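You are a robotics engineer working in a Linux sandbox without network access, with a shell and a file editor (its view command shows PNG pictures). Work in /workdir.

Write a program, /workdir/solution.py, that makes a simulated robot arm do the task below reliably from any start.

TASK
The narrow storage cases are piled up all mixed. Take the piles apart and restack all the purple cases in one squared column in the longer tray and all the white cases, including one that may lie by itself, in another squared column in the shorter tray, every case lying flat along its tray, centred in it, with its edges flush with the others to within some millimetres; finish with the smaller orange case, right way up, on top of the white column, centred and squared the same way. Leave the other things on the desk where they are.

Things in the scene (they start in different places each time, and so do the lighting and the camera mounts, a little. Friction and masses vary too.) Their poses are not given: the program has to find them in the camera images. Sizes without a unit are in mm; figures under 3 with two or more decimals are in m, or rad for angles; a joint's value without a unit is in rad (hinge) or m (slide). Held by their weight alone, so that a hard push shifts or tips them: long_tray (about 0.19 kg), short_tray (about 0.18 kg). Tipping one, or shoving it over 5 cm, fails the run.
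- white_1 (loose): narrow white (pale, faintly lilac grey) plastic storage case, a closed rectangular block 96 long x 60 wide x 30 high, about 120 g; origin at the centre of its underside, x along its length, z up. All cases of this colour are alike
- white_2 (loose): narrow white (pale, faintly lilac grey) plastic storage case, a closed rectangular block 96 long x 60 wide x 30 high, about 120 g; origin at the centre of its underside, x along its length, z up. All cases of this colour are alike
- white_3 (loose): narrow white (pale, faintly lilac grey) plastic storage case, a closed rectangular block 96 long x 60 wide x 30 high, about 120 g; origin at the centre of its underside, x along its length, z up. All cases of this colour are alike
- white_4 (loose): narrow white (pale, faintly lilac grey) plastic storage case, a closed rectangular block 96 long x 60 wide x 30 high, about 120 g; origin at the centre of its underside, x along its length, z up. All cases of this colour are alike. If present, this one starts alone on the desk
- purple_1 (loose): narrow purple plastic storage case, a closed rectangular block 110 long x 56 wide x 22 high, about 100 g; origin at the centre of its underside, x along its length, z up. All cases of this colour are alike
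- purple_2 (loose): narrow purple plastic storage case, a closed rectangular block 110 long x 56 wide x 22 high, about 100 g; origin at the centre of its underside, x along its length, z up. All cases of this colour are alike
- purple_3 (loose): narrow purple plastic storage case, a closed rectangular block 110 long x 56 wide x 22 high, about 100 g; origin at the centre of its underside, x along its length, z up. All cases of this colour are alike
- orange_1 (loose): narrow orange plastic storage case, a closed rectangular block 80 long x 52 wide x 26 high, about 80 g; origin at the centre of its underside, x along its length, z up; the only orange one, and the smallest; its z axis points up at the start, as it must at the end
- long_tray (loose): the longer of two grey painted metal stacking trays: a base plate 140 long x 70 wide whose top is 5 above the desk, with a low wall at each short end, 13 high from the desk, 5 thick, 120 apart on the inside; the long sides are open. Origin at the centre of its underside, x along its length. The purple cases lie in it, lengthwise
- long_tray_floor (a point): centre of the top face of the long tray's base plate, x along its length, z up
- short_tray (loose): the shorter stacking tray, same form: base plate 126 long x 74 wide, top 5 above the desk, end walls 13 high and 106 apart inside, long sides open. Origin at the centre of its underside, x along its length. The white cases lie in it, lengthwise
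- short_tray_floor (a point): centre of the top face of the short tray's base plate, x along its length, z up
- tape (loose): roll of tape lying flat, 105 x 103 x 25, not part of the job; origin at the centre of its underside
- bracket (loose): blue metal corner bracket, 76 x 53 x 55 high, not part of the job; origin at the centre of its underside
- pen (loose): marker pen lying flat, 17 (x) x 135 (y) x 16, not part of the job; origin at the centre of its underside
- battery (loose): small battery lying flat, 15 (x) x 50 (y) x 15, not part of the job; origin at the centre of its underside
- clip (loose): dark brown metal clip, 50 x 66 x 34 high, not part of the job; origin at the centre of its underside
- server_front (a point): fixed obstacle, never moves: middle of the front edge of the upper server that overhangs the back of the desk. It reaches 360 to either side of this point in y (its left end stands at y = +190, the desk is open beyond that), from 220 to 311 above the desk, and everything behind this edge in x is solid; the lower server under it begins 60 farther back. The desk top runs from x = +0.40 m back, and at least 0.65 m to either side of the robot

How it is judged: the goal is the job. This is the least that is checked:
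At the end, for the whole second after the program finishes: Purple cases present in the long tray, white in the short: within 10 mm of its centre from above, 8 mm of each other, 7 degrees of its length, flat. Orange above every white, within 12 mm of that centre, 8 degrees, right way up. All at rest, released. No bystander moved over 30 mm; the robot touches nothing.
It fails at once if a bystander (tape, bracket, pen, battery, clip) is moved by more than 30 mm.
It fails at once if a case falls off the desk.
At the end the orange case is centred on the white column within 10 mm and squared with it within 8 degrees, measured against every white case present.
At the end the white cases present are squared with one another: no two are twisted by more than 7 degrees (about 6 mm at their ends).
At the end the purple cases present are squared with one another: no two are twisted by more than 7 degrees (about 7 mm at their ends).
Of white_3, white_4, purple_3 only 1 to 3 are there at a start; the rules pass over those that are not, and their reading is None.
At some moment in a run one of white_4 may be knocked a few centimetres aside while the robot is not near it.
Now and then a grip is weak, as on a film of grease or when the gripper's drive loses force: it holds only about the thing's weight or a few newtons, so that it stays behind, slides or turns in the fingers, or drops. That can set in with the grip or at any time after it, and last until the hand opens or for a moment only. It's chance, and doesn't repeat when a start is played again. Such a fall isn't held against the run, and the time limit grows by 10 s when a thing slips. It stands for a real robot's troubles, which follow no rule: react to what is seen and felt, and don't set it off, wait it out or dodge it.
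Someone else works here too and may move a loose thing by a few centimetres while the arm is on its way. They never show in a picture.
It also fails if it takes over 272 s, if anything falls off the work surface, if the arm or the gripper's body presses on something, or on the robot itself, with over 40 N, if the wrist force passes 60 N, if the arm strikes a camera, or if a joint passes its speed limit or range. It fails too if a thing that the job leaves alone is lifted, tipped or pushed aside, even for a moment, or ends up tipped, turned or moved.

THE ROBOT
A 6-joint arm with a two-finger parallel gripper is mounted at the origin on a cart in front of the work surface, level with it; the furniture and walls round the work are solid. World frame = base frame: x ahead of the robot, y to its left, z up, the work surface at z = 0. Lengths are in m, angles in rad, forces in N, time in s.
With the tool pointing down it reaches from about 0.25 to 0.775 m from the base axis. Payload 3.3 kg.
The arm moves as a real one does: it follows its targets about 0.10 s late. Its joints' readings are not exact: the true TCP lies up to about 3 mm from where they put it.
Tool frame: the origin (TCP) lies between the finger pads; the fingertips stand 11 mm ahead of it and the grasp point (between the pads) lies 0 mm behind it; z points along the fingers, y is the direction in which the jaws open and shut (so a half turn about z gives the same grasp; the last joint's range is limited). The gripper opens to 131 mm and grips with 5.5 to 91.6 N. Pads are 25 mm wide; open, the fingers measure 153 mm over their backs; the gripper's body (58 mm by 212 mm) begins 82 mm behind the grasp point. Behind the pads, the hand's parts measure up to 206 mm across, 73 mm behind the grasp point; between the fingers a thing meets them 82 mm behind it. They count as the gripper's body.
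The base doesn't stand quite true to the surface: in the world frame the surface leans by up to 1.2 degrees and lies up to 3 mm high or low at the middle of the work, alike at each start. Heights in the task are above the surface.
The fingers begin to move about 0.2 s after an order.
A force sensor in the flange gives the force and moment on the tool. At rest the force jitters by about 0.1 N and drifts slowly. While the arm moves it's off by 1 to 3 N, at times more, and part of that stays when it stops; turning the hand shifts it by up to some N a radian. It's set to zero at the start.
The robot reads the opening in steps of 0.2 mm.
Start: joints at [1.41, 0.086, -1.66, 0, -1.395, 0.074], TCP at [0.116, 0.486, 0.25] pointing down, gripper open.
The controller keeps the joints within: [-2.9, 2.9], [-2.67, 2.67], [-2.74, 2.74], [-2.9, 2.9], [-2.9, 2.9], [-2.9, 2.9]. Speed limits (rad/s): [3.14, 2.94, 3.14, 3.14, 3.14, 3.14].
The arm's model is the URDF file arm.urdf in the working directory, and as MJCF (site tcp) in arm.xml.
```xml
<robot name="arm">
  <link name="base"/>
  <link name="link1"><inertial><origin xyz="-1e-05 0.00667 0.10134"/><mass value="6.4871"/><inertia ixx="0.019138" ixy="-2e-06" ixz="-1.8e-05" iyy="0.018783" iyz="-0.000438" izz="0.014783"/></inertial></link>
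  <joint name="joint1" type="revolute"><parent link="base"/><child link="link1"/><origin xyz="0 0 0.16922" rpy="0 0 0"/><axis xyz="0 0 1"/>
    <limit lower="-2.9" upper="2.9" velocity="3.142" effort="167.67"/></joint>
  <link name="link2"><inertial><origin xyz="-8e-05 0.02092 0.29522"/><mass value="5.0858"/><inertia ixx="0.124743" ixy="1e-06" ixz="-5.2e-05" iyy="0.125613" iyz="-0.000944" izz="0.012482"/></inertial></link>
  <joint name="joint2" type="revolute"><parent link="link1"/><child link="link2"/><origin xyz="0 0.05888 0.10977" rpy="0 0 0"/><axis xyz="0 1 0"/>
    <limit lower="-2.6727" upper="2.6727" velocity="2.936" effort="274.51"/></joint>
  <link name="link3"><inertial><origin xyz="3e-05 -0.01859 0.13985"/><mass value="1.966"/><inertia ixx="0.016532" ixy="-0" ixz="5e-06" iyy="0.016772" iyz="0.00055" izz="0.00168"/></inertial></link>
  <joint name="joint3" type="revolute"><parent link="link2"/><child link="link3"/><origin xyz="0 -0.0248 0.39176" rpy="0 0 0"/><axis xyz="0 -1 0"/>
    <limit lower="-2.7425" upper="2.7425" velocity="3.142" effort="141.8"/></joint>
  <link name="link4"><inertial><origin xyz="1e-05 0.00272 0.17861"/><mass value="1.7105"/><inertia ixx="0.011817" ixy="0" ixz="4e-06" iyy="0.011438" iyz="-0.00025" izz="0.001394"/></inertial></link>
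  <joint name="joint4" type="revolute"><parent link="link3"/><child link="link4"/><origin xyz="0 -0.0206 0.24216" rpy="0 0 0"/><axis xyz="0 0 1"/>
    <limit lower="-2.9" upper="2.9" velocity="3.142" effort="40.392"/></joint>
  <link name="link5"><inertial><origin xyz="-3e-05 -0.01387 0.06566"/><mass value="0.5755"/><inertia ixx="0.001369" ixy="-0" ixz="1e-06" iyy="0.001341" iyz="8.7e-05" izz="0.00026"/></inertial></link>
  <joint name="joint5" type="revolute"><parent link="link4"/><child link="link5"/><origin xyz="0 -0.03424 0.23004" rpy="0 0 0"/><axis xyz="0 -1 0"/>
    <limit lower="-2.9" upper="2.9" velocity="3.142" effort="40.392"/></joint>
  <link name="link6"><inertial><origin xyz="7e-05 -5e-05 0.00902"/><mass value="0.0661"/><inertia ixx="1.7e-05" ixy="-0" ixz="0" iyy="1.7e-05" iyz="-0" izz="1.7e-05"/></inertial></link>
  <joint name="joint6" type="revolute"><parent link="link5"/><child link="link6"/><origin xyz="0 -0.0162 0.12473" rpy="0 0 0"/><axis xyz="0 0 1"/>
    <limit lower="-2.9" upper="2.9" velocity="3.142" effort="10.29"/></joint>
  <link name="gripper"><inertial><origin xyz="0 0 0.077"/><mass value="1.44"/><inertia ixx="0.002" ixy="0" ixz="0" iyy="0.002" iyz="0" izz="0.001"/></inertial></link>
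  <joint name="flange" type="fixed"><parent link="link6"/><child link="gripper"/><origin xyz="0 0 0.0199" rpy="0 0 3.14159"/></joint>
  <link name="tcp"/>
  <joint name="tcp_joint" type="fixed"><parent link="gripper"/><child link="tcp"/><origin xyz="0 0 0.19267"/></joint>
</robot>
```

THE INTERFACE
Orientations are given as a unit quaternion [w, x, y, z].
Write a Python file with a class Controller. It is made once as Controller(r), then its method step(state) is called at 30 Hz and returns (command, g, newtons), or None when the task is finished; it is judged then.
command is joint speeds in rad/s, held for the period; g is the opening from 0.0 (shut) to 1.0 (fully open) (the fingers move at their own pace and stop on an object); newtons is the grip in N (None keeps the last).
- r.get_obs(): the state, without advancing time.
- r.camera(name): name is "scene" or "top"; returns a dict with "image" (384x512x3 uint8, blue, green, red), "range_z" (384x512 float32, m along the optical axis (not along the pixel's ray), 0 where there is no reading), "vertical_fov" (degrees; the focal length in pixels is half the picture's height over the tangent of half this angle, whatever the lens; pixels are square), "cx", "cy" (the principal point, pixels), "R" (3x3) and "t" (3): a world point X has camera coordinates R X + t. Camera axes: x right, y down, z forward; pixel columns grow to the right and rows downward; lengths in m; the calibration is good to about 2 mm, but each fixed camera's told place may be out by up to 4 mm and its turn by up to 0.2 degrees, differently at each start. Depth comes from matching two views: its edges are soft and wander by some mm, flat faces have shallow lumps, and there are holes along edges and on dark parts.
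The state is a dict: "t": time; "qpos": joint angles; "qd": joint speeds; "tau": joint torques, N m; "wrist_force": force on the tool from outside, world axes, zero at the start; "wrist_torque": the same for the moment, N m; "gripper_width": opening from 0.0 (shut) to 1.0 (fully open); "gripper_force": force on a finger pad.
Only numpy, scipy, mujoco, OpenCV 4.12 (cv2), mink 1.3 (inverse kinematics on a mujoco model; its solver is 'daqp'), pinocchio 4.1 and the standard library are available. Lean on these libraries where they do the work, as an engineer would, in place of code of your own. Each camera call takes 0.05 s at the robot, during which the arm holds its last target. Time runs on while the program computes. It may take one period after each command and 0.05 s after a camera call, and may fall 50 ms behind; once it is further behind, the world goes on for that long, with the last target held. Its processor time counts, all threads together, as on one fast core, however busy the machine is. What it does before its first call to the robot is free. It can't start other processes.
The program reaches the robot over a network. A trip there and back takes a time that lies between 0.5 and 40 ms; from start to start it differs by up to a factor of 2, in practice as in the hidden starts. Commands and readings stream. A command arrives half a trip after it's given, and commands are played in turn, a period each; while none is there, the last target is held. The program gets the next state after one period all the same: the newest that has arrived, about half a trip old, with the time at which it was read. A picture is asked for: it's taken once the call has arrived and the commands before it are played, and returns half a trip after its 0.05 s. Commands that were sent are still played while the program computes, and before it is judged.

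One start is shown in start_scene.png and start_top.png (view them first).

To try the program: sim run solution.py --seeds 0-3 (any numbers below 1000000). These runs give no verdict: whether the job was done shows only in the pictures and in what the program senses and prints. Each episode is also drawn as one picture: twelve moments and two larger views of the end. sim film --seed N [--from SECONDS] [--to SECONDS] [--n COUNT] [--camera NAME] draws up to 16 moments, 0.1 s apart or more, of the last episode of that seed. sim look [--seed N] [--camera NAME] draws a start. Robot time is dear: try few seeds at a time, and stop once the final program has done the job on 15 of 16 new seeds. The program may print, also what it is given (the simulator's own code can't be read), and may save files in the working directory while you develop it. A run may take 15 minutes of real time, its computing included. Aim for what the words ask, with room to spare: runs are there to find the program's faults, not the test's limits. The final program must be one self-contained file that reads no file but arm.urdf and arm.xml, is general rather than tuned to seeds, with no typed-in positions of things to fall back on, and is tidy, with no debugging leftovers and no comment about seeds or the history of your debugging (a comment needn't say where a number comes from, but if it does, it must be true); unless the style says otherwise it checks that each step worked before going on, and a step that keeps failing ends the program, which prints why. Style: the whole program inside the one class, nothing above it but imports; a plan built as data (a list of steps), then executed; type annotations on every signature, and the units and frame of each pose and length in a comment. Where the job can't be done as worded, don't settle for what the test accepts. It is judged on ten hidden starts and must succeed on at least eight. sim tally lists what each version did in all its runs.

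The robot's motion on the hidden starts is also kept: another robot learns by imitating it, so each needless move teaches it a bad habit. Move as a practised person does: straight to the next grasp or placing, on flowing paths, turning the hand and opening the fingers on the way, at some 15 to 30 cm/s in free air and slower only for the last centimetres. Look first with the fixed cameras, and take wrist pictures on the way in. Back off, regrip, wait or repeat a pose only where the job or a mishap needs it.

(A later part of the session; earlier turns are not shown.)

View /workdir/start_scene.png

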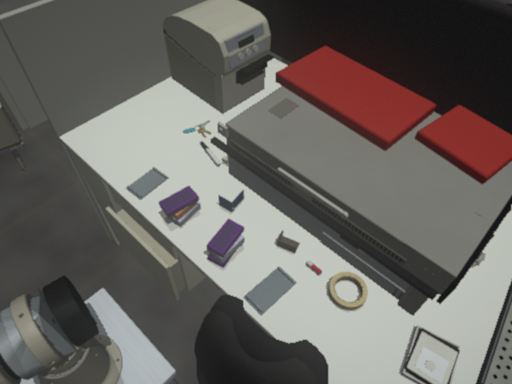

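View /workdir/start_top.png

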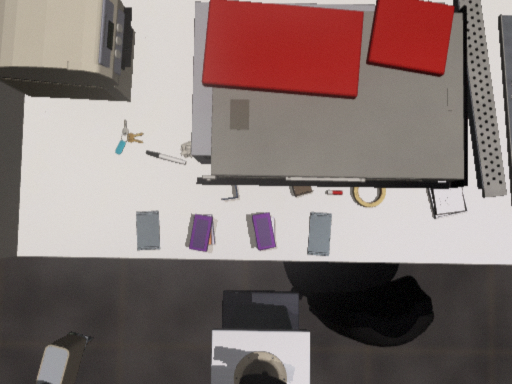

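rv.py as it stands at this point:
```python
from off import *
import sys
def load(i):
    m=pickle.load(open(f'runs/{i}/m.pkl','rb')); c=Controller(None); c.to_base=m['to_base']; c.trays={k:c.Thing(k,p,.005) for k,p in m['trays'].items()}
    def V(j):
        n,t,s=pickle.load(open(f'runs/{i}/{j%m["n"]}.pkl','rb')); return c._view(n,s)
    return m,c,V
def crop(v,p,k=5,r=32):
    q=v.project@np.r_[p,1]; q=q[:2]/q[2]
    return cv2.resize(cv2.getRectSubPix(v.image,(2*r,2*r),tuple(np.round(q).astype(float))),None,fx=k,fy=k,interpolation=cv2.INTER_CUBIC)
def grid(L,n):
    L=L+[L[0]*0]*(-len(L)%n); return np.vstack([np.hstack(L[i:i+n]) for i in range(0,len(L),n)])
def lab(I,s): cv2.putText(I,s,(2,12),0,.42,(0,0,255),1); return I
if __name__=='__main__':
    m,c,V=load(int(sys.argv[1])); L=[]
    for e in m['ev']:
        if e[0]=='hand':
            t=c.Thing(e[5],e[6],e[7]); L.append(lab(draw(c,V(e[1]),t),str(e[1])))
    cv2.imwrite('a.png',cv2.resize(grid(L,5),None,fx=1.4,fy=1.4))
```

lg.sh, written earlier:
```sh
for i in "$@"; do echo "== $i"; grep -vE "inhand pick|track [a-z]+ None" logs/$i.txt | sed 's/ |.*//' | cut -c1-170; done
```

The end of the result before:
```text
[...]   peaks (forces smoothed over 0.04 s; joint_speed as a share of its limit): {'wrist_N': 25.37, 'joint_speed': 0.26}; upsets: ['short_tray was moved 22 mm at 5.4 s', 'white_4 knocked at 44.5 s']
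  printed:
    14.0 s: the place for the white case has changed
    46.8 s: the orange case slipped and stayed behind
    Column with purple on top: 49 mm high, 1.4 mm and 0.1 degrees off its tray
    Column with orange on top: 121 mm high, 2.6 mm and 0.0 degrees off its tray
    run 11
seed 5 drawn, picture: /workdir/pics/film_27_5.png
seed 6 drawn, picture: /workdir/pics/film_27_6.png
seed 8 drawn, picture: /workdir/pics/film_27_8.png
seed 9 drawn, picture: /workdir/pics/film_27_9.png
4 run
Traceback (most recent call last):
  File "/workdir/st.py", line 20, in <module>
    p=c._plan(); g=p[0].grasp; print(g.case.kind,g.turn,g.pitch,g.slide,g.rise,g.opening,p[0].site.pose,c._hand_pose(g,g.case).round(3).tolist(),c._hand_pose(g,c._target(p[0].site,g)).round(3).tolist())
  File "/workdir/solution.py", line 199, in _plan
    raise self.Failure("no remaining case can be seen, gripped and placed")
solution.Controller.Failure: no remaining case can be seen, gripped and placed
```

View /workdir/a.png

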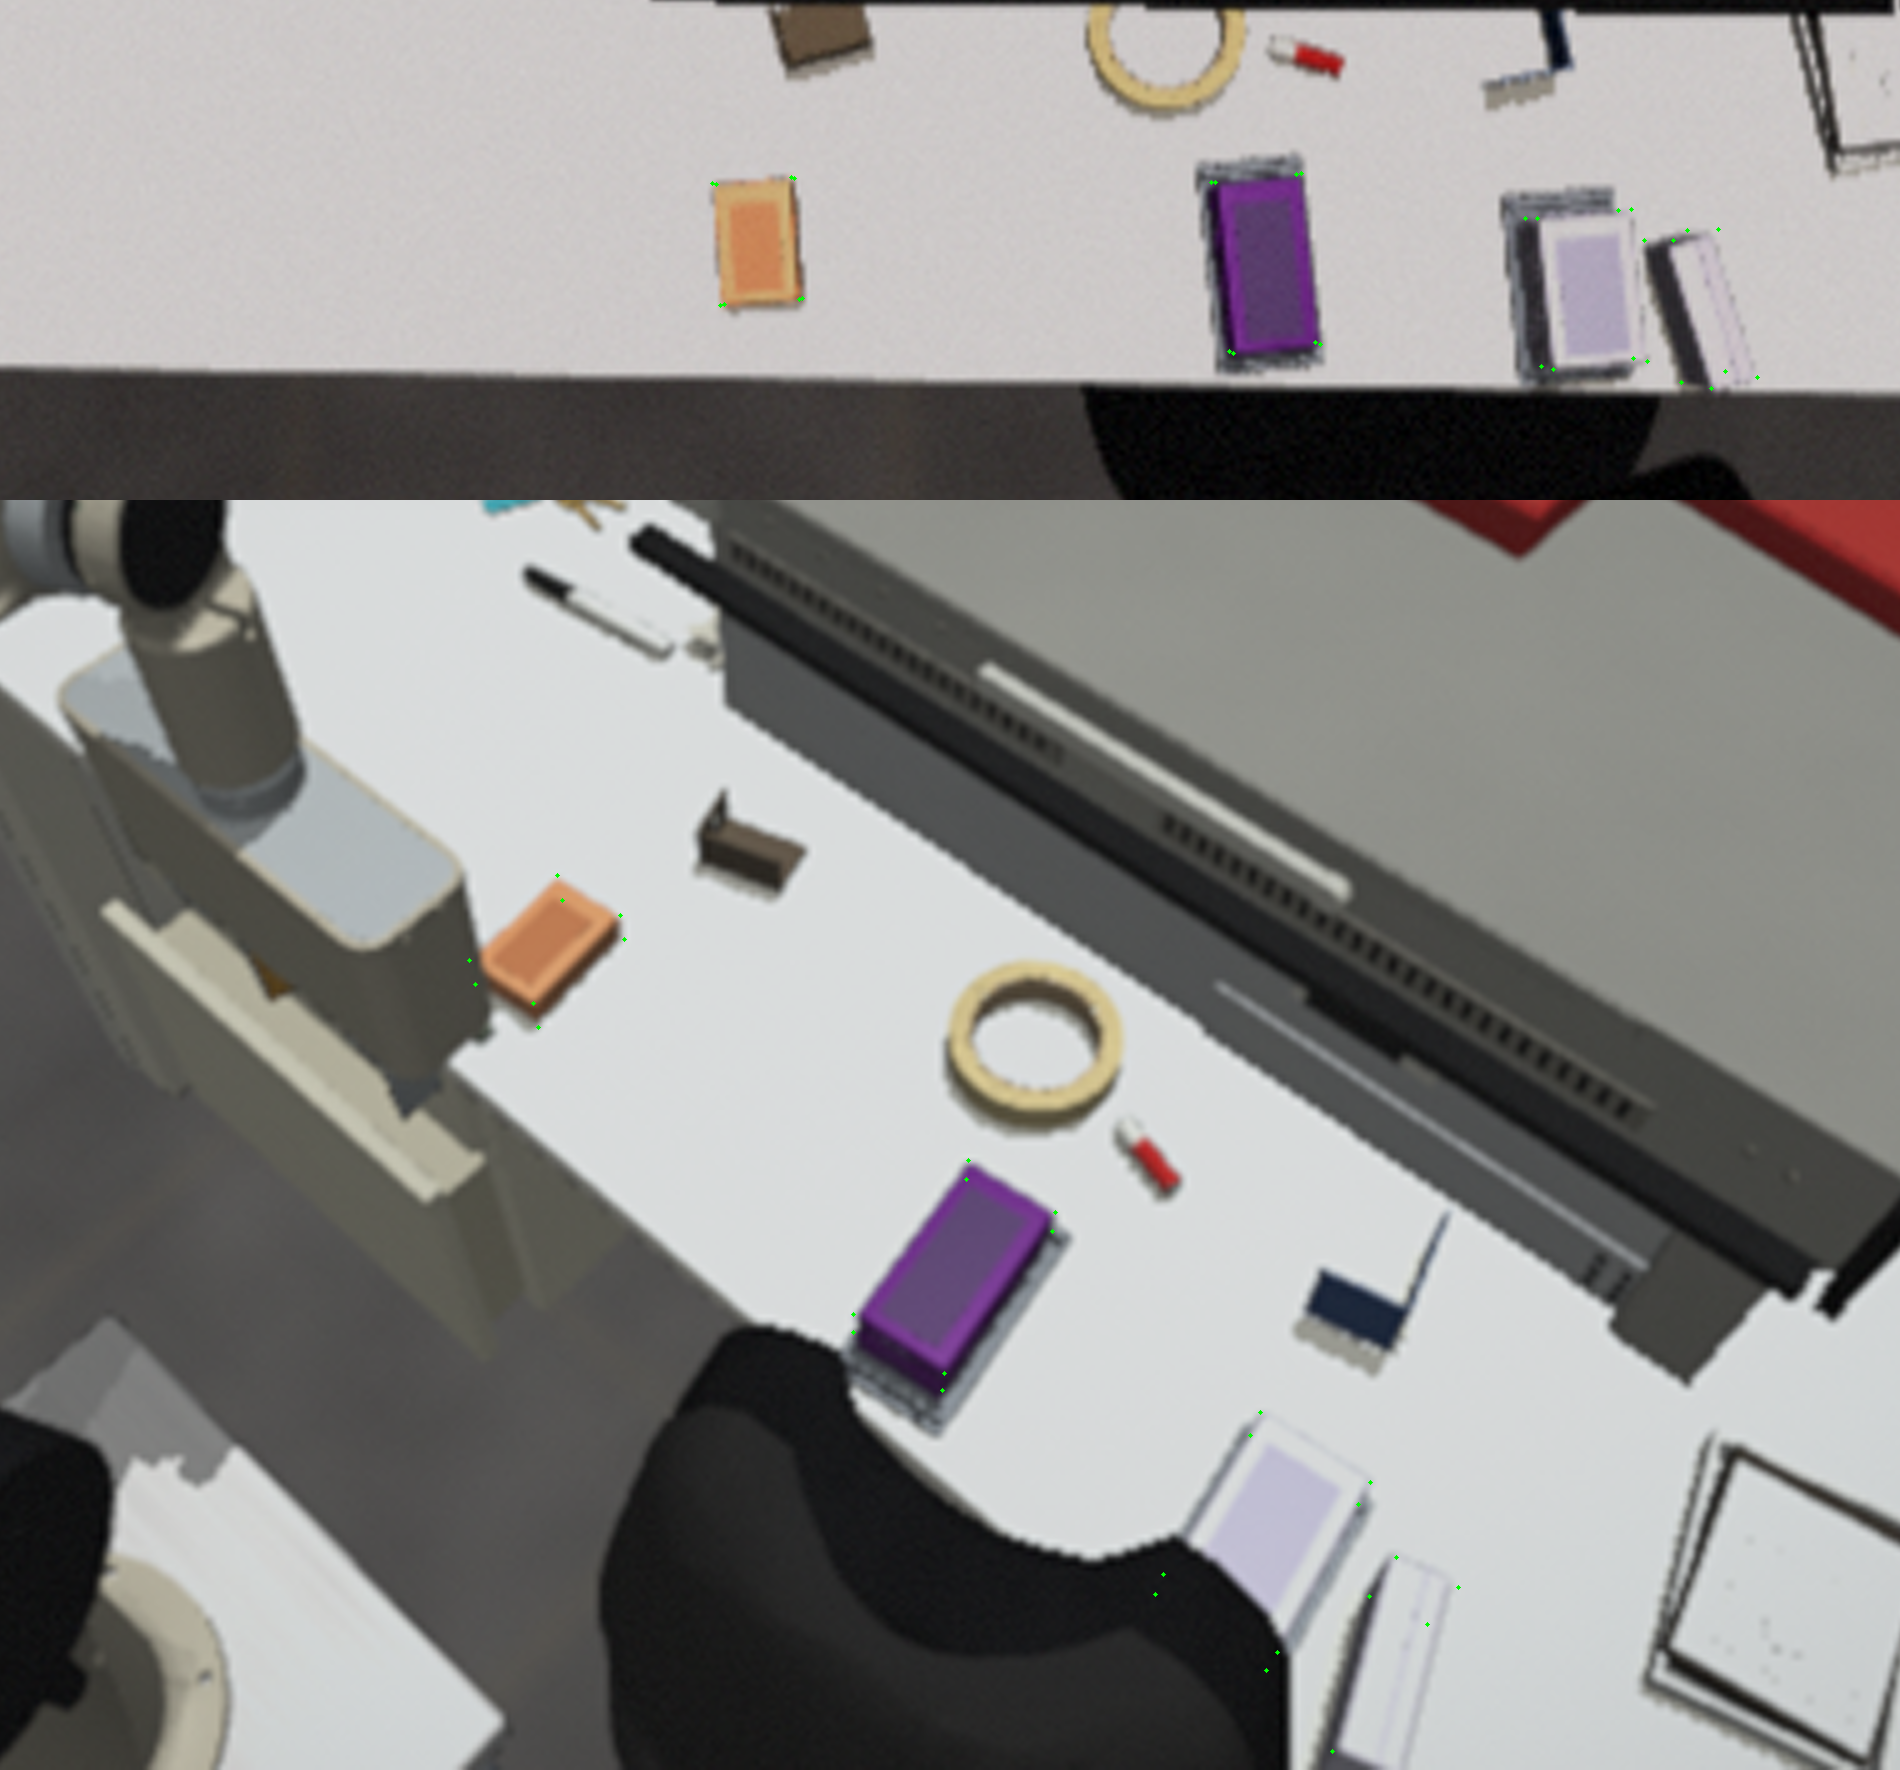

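```bash
cd /workdir; sh lg.sh 9 10 11 12 | grep -v "inhand" ; cat > end.py <<'E'
from rv import *
L=[]
for i in map(int,sys.argv[1:]):
    m,c,V=load(i); s=[]
    for k,z in(('short',.075),('long',.035)):
        best=[V(-2),V(-1)]
        for v in best: s.append(lab(crop(v,[*m['trays'][k][:2],z],4,40),f'{i} {k}'))
    L+=s
cv2.imwrite('b.png',grid(L,4))
E
python end.py 9 10 11 12
```

View /workdir/b.png

```text
== 9
  0.00 [1] PLAN ['_reach'] white[476.1, 378.3, 10.9]@108 -> None[465.1, 565.0, 11.2]@0 g [0.0, 0.0, 0.0, 92.0]
  5.81 [6] PLAN ['_reach'] white[465.1, 565.0, 11.2]@30 -> short[469.9, -0.0, 11.1]@5 g [-0.0, 0.0, 0.0, 92.0]
 11.94 [12] PLAN ['_reach'] white[467.6, -195.3, -4.9]@30 -> short[469.8, -0.1, 11.2]@5 g [0.0, 0.0, 0.0, 92.0]
 16.64 [18] PLAN ['_reach'] purple[478.4, -373.9, -11.0]@74 -> long[460.2, 193.1, 3.2]@5 g [0.0, 0.0, 0.0, 88.0]
 23.33 [24] PLAN ['_reach'] white[479.6, -378.2, -10.5]@52 -> short[469.8, -0.1, 11.2]@5 g [-0.0, 0.0, 0.0, 92.0]
 25.80 [25]   track scene white [0.0, 0.0, 0.0] white[470.2, 0.7, 10.9]@65 MISSING
 25.80 [25] PLAN ['_stand_back_and_survey']
 28.67 [27] PLAN ['_reach'] white[580.8, -14.0, 3.7]@37 -> short[469.8, -0.1, 11.2]@5 g [-0.0, -0.3, 0.0, 76.0]
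 34.80 [33] PLAN ['_reach'] white[479.6, -378.2, -10.6]@52 -> short[469.8, -0.1, 11.2]@5 g [0.0, 0.0, 0.0, 92.0]
 36.77 [34]   track scene white [-4.4, -0.7, -0.2] white[469.3, -0.4, 11.0]@65 
 41.20 [39] PLAN ['_reach'] purple[480.2, -374.3, -2.9]@22 -> long[460.2, 193.1, 3.2]@5 g [-0.0, 0.0, 0.0, 88.0]
 48.30 [45] PLAN ['_reach'] purple[474.2, 381.8, 17.1]@78 -> long[460.2, 193.1, 3.2]@5 g [-0.0, 0.0, 0.0, 88.0]
 52.62 [51]   track top orange [-0.9, 0.4, 1.7] orange[478.7, 382.7, 17.5]@56 
 52.86 [51] PLAN ['_reach'] orange[478.7, 382.7, 17.5]@56 -> None[465.0, 540.0, 11.2]@0 g [0.0, 0.0, 0.0, 84.0]
 57.29 [56] PLAN ['_reach'] white[479.8, 387.1, 9.5]@30 -> short[469.8, -0.1, 11.2]@5 g [-0.0, 0.0, 0.0, 92.0]
 63.46 [62] PLAN ['_reach'] orange[465.0, 540.9, 10.7]@26 -> short[469.8, -0.1, 11.2]@5 g [-0.0, 0.0, 0.0, 84.0]
 70.72 [68] PLAN []
 71.66 [70] PLAN []
== 10
  0.00 [1] PLAN ['_reach'] white[479.8, -377.1, -4.1]@30 -> short[475.2, 378.6, 0.7]@5 g [-0.0, 0.0, 0.0, 92.0]
 10.72 [7] PLAN ['_reach'] white[482.7, -190.1, 4.1]@108 -> short[475.3, 378.6, 0.5]@5 g [0.0, 0.0, 0.0, 92.0]
 14.03 [9]   track top white [-2.0, 44.3, 1.0] white[472.9, 425.1, 1.5]@35 
 16.73 [11] PLAN ['_carry'] white[482.6, -190.2, 4.1]@108 -> None[468.3, -350.0, 0.6]@0 g [0.0, 0.0, 0.6, 92.0]
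 20.88 [13] PLAN ['_reach'] white[472.9, 425.2, 1.6]@34 -> short[475.4, 378.1, 0.7]@5 g [-0.0, 0.0, 0.0, 92.0]
 24.14 [14]   track scene white [0.5, 1.1, -2.0] white[473.4, 426.2, -0.4]@35 
 28.24 [19] PLAN ['_reach'] white[469.6, -350.4, 0.7]@30 -> short[475.3, 378.1, 0.5]@5 g [-0.0, 0.0, 0.0, 92.0]
 32.36 [21]   track top white [0.1, -3.4, 0.7] white[476.9, 376.5, 1.2]@35 
 37.34 [25] PLAN ['_reach'] purple[460.4, 192.8, -22.9]@74 -> long[461.5, 4.7, 9.3]@5 g [0.0, 0.0, 0.0, 88.0]
 42.19 [31] PLAN ['_reach'] white[462.8, 194.5, -13.8]@52 -> short[475.3, 378.1, 0.5]@5 g [0.0, 0.0, 0.0, 92.0]
 46.96 [37] PLAN ['_reach'] purple[460.0, 190.8, -5.6]@22 -> long[461.5, 4.7, 9.2]@5 g [-0.0, 0.0, 0.0, 88.0]
 51.88 [43] PLAN ['_reach'] purple[485.6, -187.3, 12.8]@78 -> long[461.5, 4.7, 9.2]@5 g [0.0, 0.0, 0.0, 88.0]
 56.43 [49] PLAN ['_reach'] orange[486.7, -190.1, 3.1]@56 -> None[468.4, 220.0, 0.5]@0 g [0.0, 0.0, 0.0, 84.0]
 62.12 [54] PLAN ['_reach'] white[482.3, -185.2, -7.4]@30 -> short[475.3, 378.1, 0.5]@5 g [-0.0, 0.0, 0.0, 92.0]
 69.35 [60] PLAN ['_reach'] orange[468.3, 219.6, 1.3]@26 -> short[475.3, 378.1, 0.5]@5 g [-0.0, 0.0, 0.0, 84.0]
 74.53 [66] PLAN []
 75.47 [68] PLAN []
== 11
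  0.00 [1] PLAN ['_reach'] white[455.1, 3.1, -12.4]@30 -> short[459.7, -374.2, 5.4]@5 g [0.0, 0.0, 0.0, 92.0]
  8.06 [7] PLAN ['_reach'] white[469.1, 194.2, 23.7]@52 -> short[459.6, -374.2, 5.4]@5 g [-0.0, 0.0, 0.0, 92.0]
 10.43 [8]   track scene white [2.2, 0.9, 0.1] white[464.0, -375.1, 5.6]@35 
 11.29 [9]   track top white [-4.7, -1.3, -1.4] white[459.3, -376.4, 4.1]@39 
 11.62 [10]   track scene white [4.0, 1.1, 1.6] white[463.3, -375.2, 5.7]@39 
 14.03 [11] PLAN ['_carry'] white[469.2, 194.3, 24.0]@52 -> None[465.0, -15.0, 5.4]@0 g [-0.0, 0.0, 0.3, 92.0]
 16.55 [13]   track top white [-4.1, 0.1, -1.2] white[459.1, -375.2, 4.4]@40 
 16.55 [13]   track top short [-19.5, -10.3, 0.1] short[440.1, -384.5, 5.5]@5 
 16.78 [13] PLAN ['_reach'] white[459.1, -375.2, 4.4]@40 -> short[440.1, -384.5, 5.5]@5 g [0.0, 0.0, 0.0, 92.0]
 22.34 [19] PLAN ['_reach'] white[465.8, -15.0, 4.9]@30 -> short[440.1, -384.5, 5.5]@5 g [0.0, 0.0, 0.0, 92.0]
 24.01 [20]   track scene white [2.4, 1.5, 0.1] white[443.8, -384.6, 5.5]@35 
 28.27 [25] PLAN ['_reach'] purple[471.8, 198.8, 11.9]@22 -> long[452.6, -182.7, 6.6]@5 g [-0.0, 0.0, 0.0, 88.0]
 31.54 [27]   track top white [-1.5, 0.1, -0.1] white[442.1, -384.4, 5.4]@65 
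 35.01 [31] PLAN ['_reach'] purple[483.4, 388.8, 8.0]@78 -> long[452.7, -182.8, 6.6]@5 g [0.0, 0.0, 0.0, 88.0]
 42.24 [37] PLAN ['_reach'] orange[481.7, 387.6, 18.5]@56 -> None[465.0, 80.0, 5.5]@0 g [0.0, 0.0, 0.0, 84.0]
 45.44 [39]   track top white [-3.8, -2.0, -0.2] white[438.8, -387.0, 5.1]@65 
 46.77 [41] PLAN ['_reach'] orange[467.3, 375.7, 19.5]@56 -> None[465.0, 215.0, 5.5]@0 g [-0.0, 0.0, 0.0, 84.0]
 50.67 [46] PLAN ['_reach'] white[476.0, 381.7, 7.1]@30 -> short[440.1, -384.5, 5.5]@5 g [-0.0, 0.0, 0.0, 92.0]
 51.61 [47]   track scene orange [15.3, 1.7, -0.8] orange[480.3, 216.7, 4.6]@26 
 57.13 [52] PLAN ['_reach'] orange[480.6, 216.4, 4.3]@26 -> short[440.1, -384.5, 5.5]@5 g [0.0, 0.0, 0.0, 84.0]
 60.49 [54]   track top white [-1.8, 0.1, -0.0] white[440.6, -386.4, 5.3]@95 
 64.75 [58] PLAN []
 65.68 [60] PLAN []
== 12
  0.00 [1] PLAN ['_reach'] white[481.9, 189.6, -6.5]@30 -> short[463.5, -193.6, 3.5]@5 g [-0.0, 0.0, 0.0, 92.0]
  5.86 [5]   track scene short [9.7, 12.8, -0.4] short[473.0, -180.8, 3.1]@5 
  7.80 [8] PLAN ['_reach'] white[456.7, -7.3, -1.6]@108 -> short[473.3, -180.8, 3.1]@5 g [0.0, 0.0, 0.0, 92.0]
 12.53 [14] PLAN ['_reach'] purple[459.2, -3.4, 8.4]@78 -> long[464.0, -379.1, -1.5]@5 g [0.0, 0.0, 0.0, 88.0]
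 17.91 [20] PLAN ['_reach'] purple[460.6, 390.9, 17.9]@74 -> long[464.0, -379.0, -1.6]@5 g [0.0, 0.0, 0.0, 88.0]
 26.77 [26] PLAN ['_reach'] white[466.7, 386.0, 5.6]@52 -> short[473.3, -180.8, 3.1]@5 g [-0.0, 0.0, 0.0, 92.0]
 29.84 [27]   track scene white [5.0, 9.2, 0.4] white[479.8, -171.4, 3.4]@65 
 29.84 [27] PLAN ['_reach'] white[479.8, -171.4, 3.4]@65 -> None[468.6, 145.0, 3.1]@0 g [-0.0, 0.0, 0.0, 92.0]
 36.18 [32] PLAN ['_reach'] white[478.4, -173.1, 2.7]@35 -> short[473.3, -180.8, 3.1]@5 g [0.0, 0.0, 0.0, 92.0]
 40.95 [38] PLAN ['_reach'] white[469.1, 145.1, 3.0]@30 -> short[473.3, -180.8, 3.1]@5 g [-0.0, 0.0, 0.0, 92.0]
 46.83 [44] PLAN ['_reach'] white[466.7, 386.3, 5.6]@52 -> short[473.3, -180.8, 3.1]@5 g [-0.0, 0.0, 0.0, 92.0]
 54.12 [50] PLAN ['_reach'] purple[468.0, 386.6, -4.0]@22 -> long[464.0, -379.0, -1.6]@5 g [0.0, 0.0, 0.0, 88.0]
 62.60 [56] PLAN ['_reach'] orange[460.8, -4.5, 5.9]@56 -> None[468.6, 145.0, 3.1]@0 g [0.0, 0.0, 0.0, 84.0]
 67.80 [61] PLAN ['_reach'] white[463.1, 0.3, 8.6]@30 -> short[473.3, -180.8, 3.1]@5 g [-0.0, 0.0, 0.0, 92.0]
 72.51 [67] PLAN ['_reach'] orange[469.1, 144.7, 3.0]@26 -> short[473.3, -180.8, 3.1]@5 g [0.0, 0.0, 0.0, 84.0]
 78.58 [73] PLAN []
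 79.51 [75] PLAN []
```

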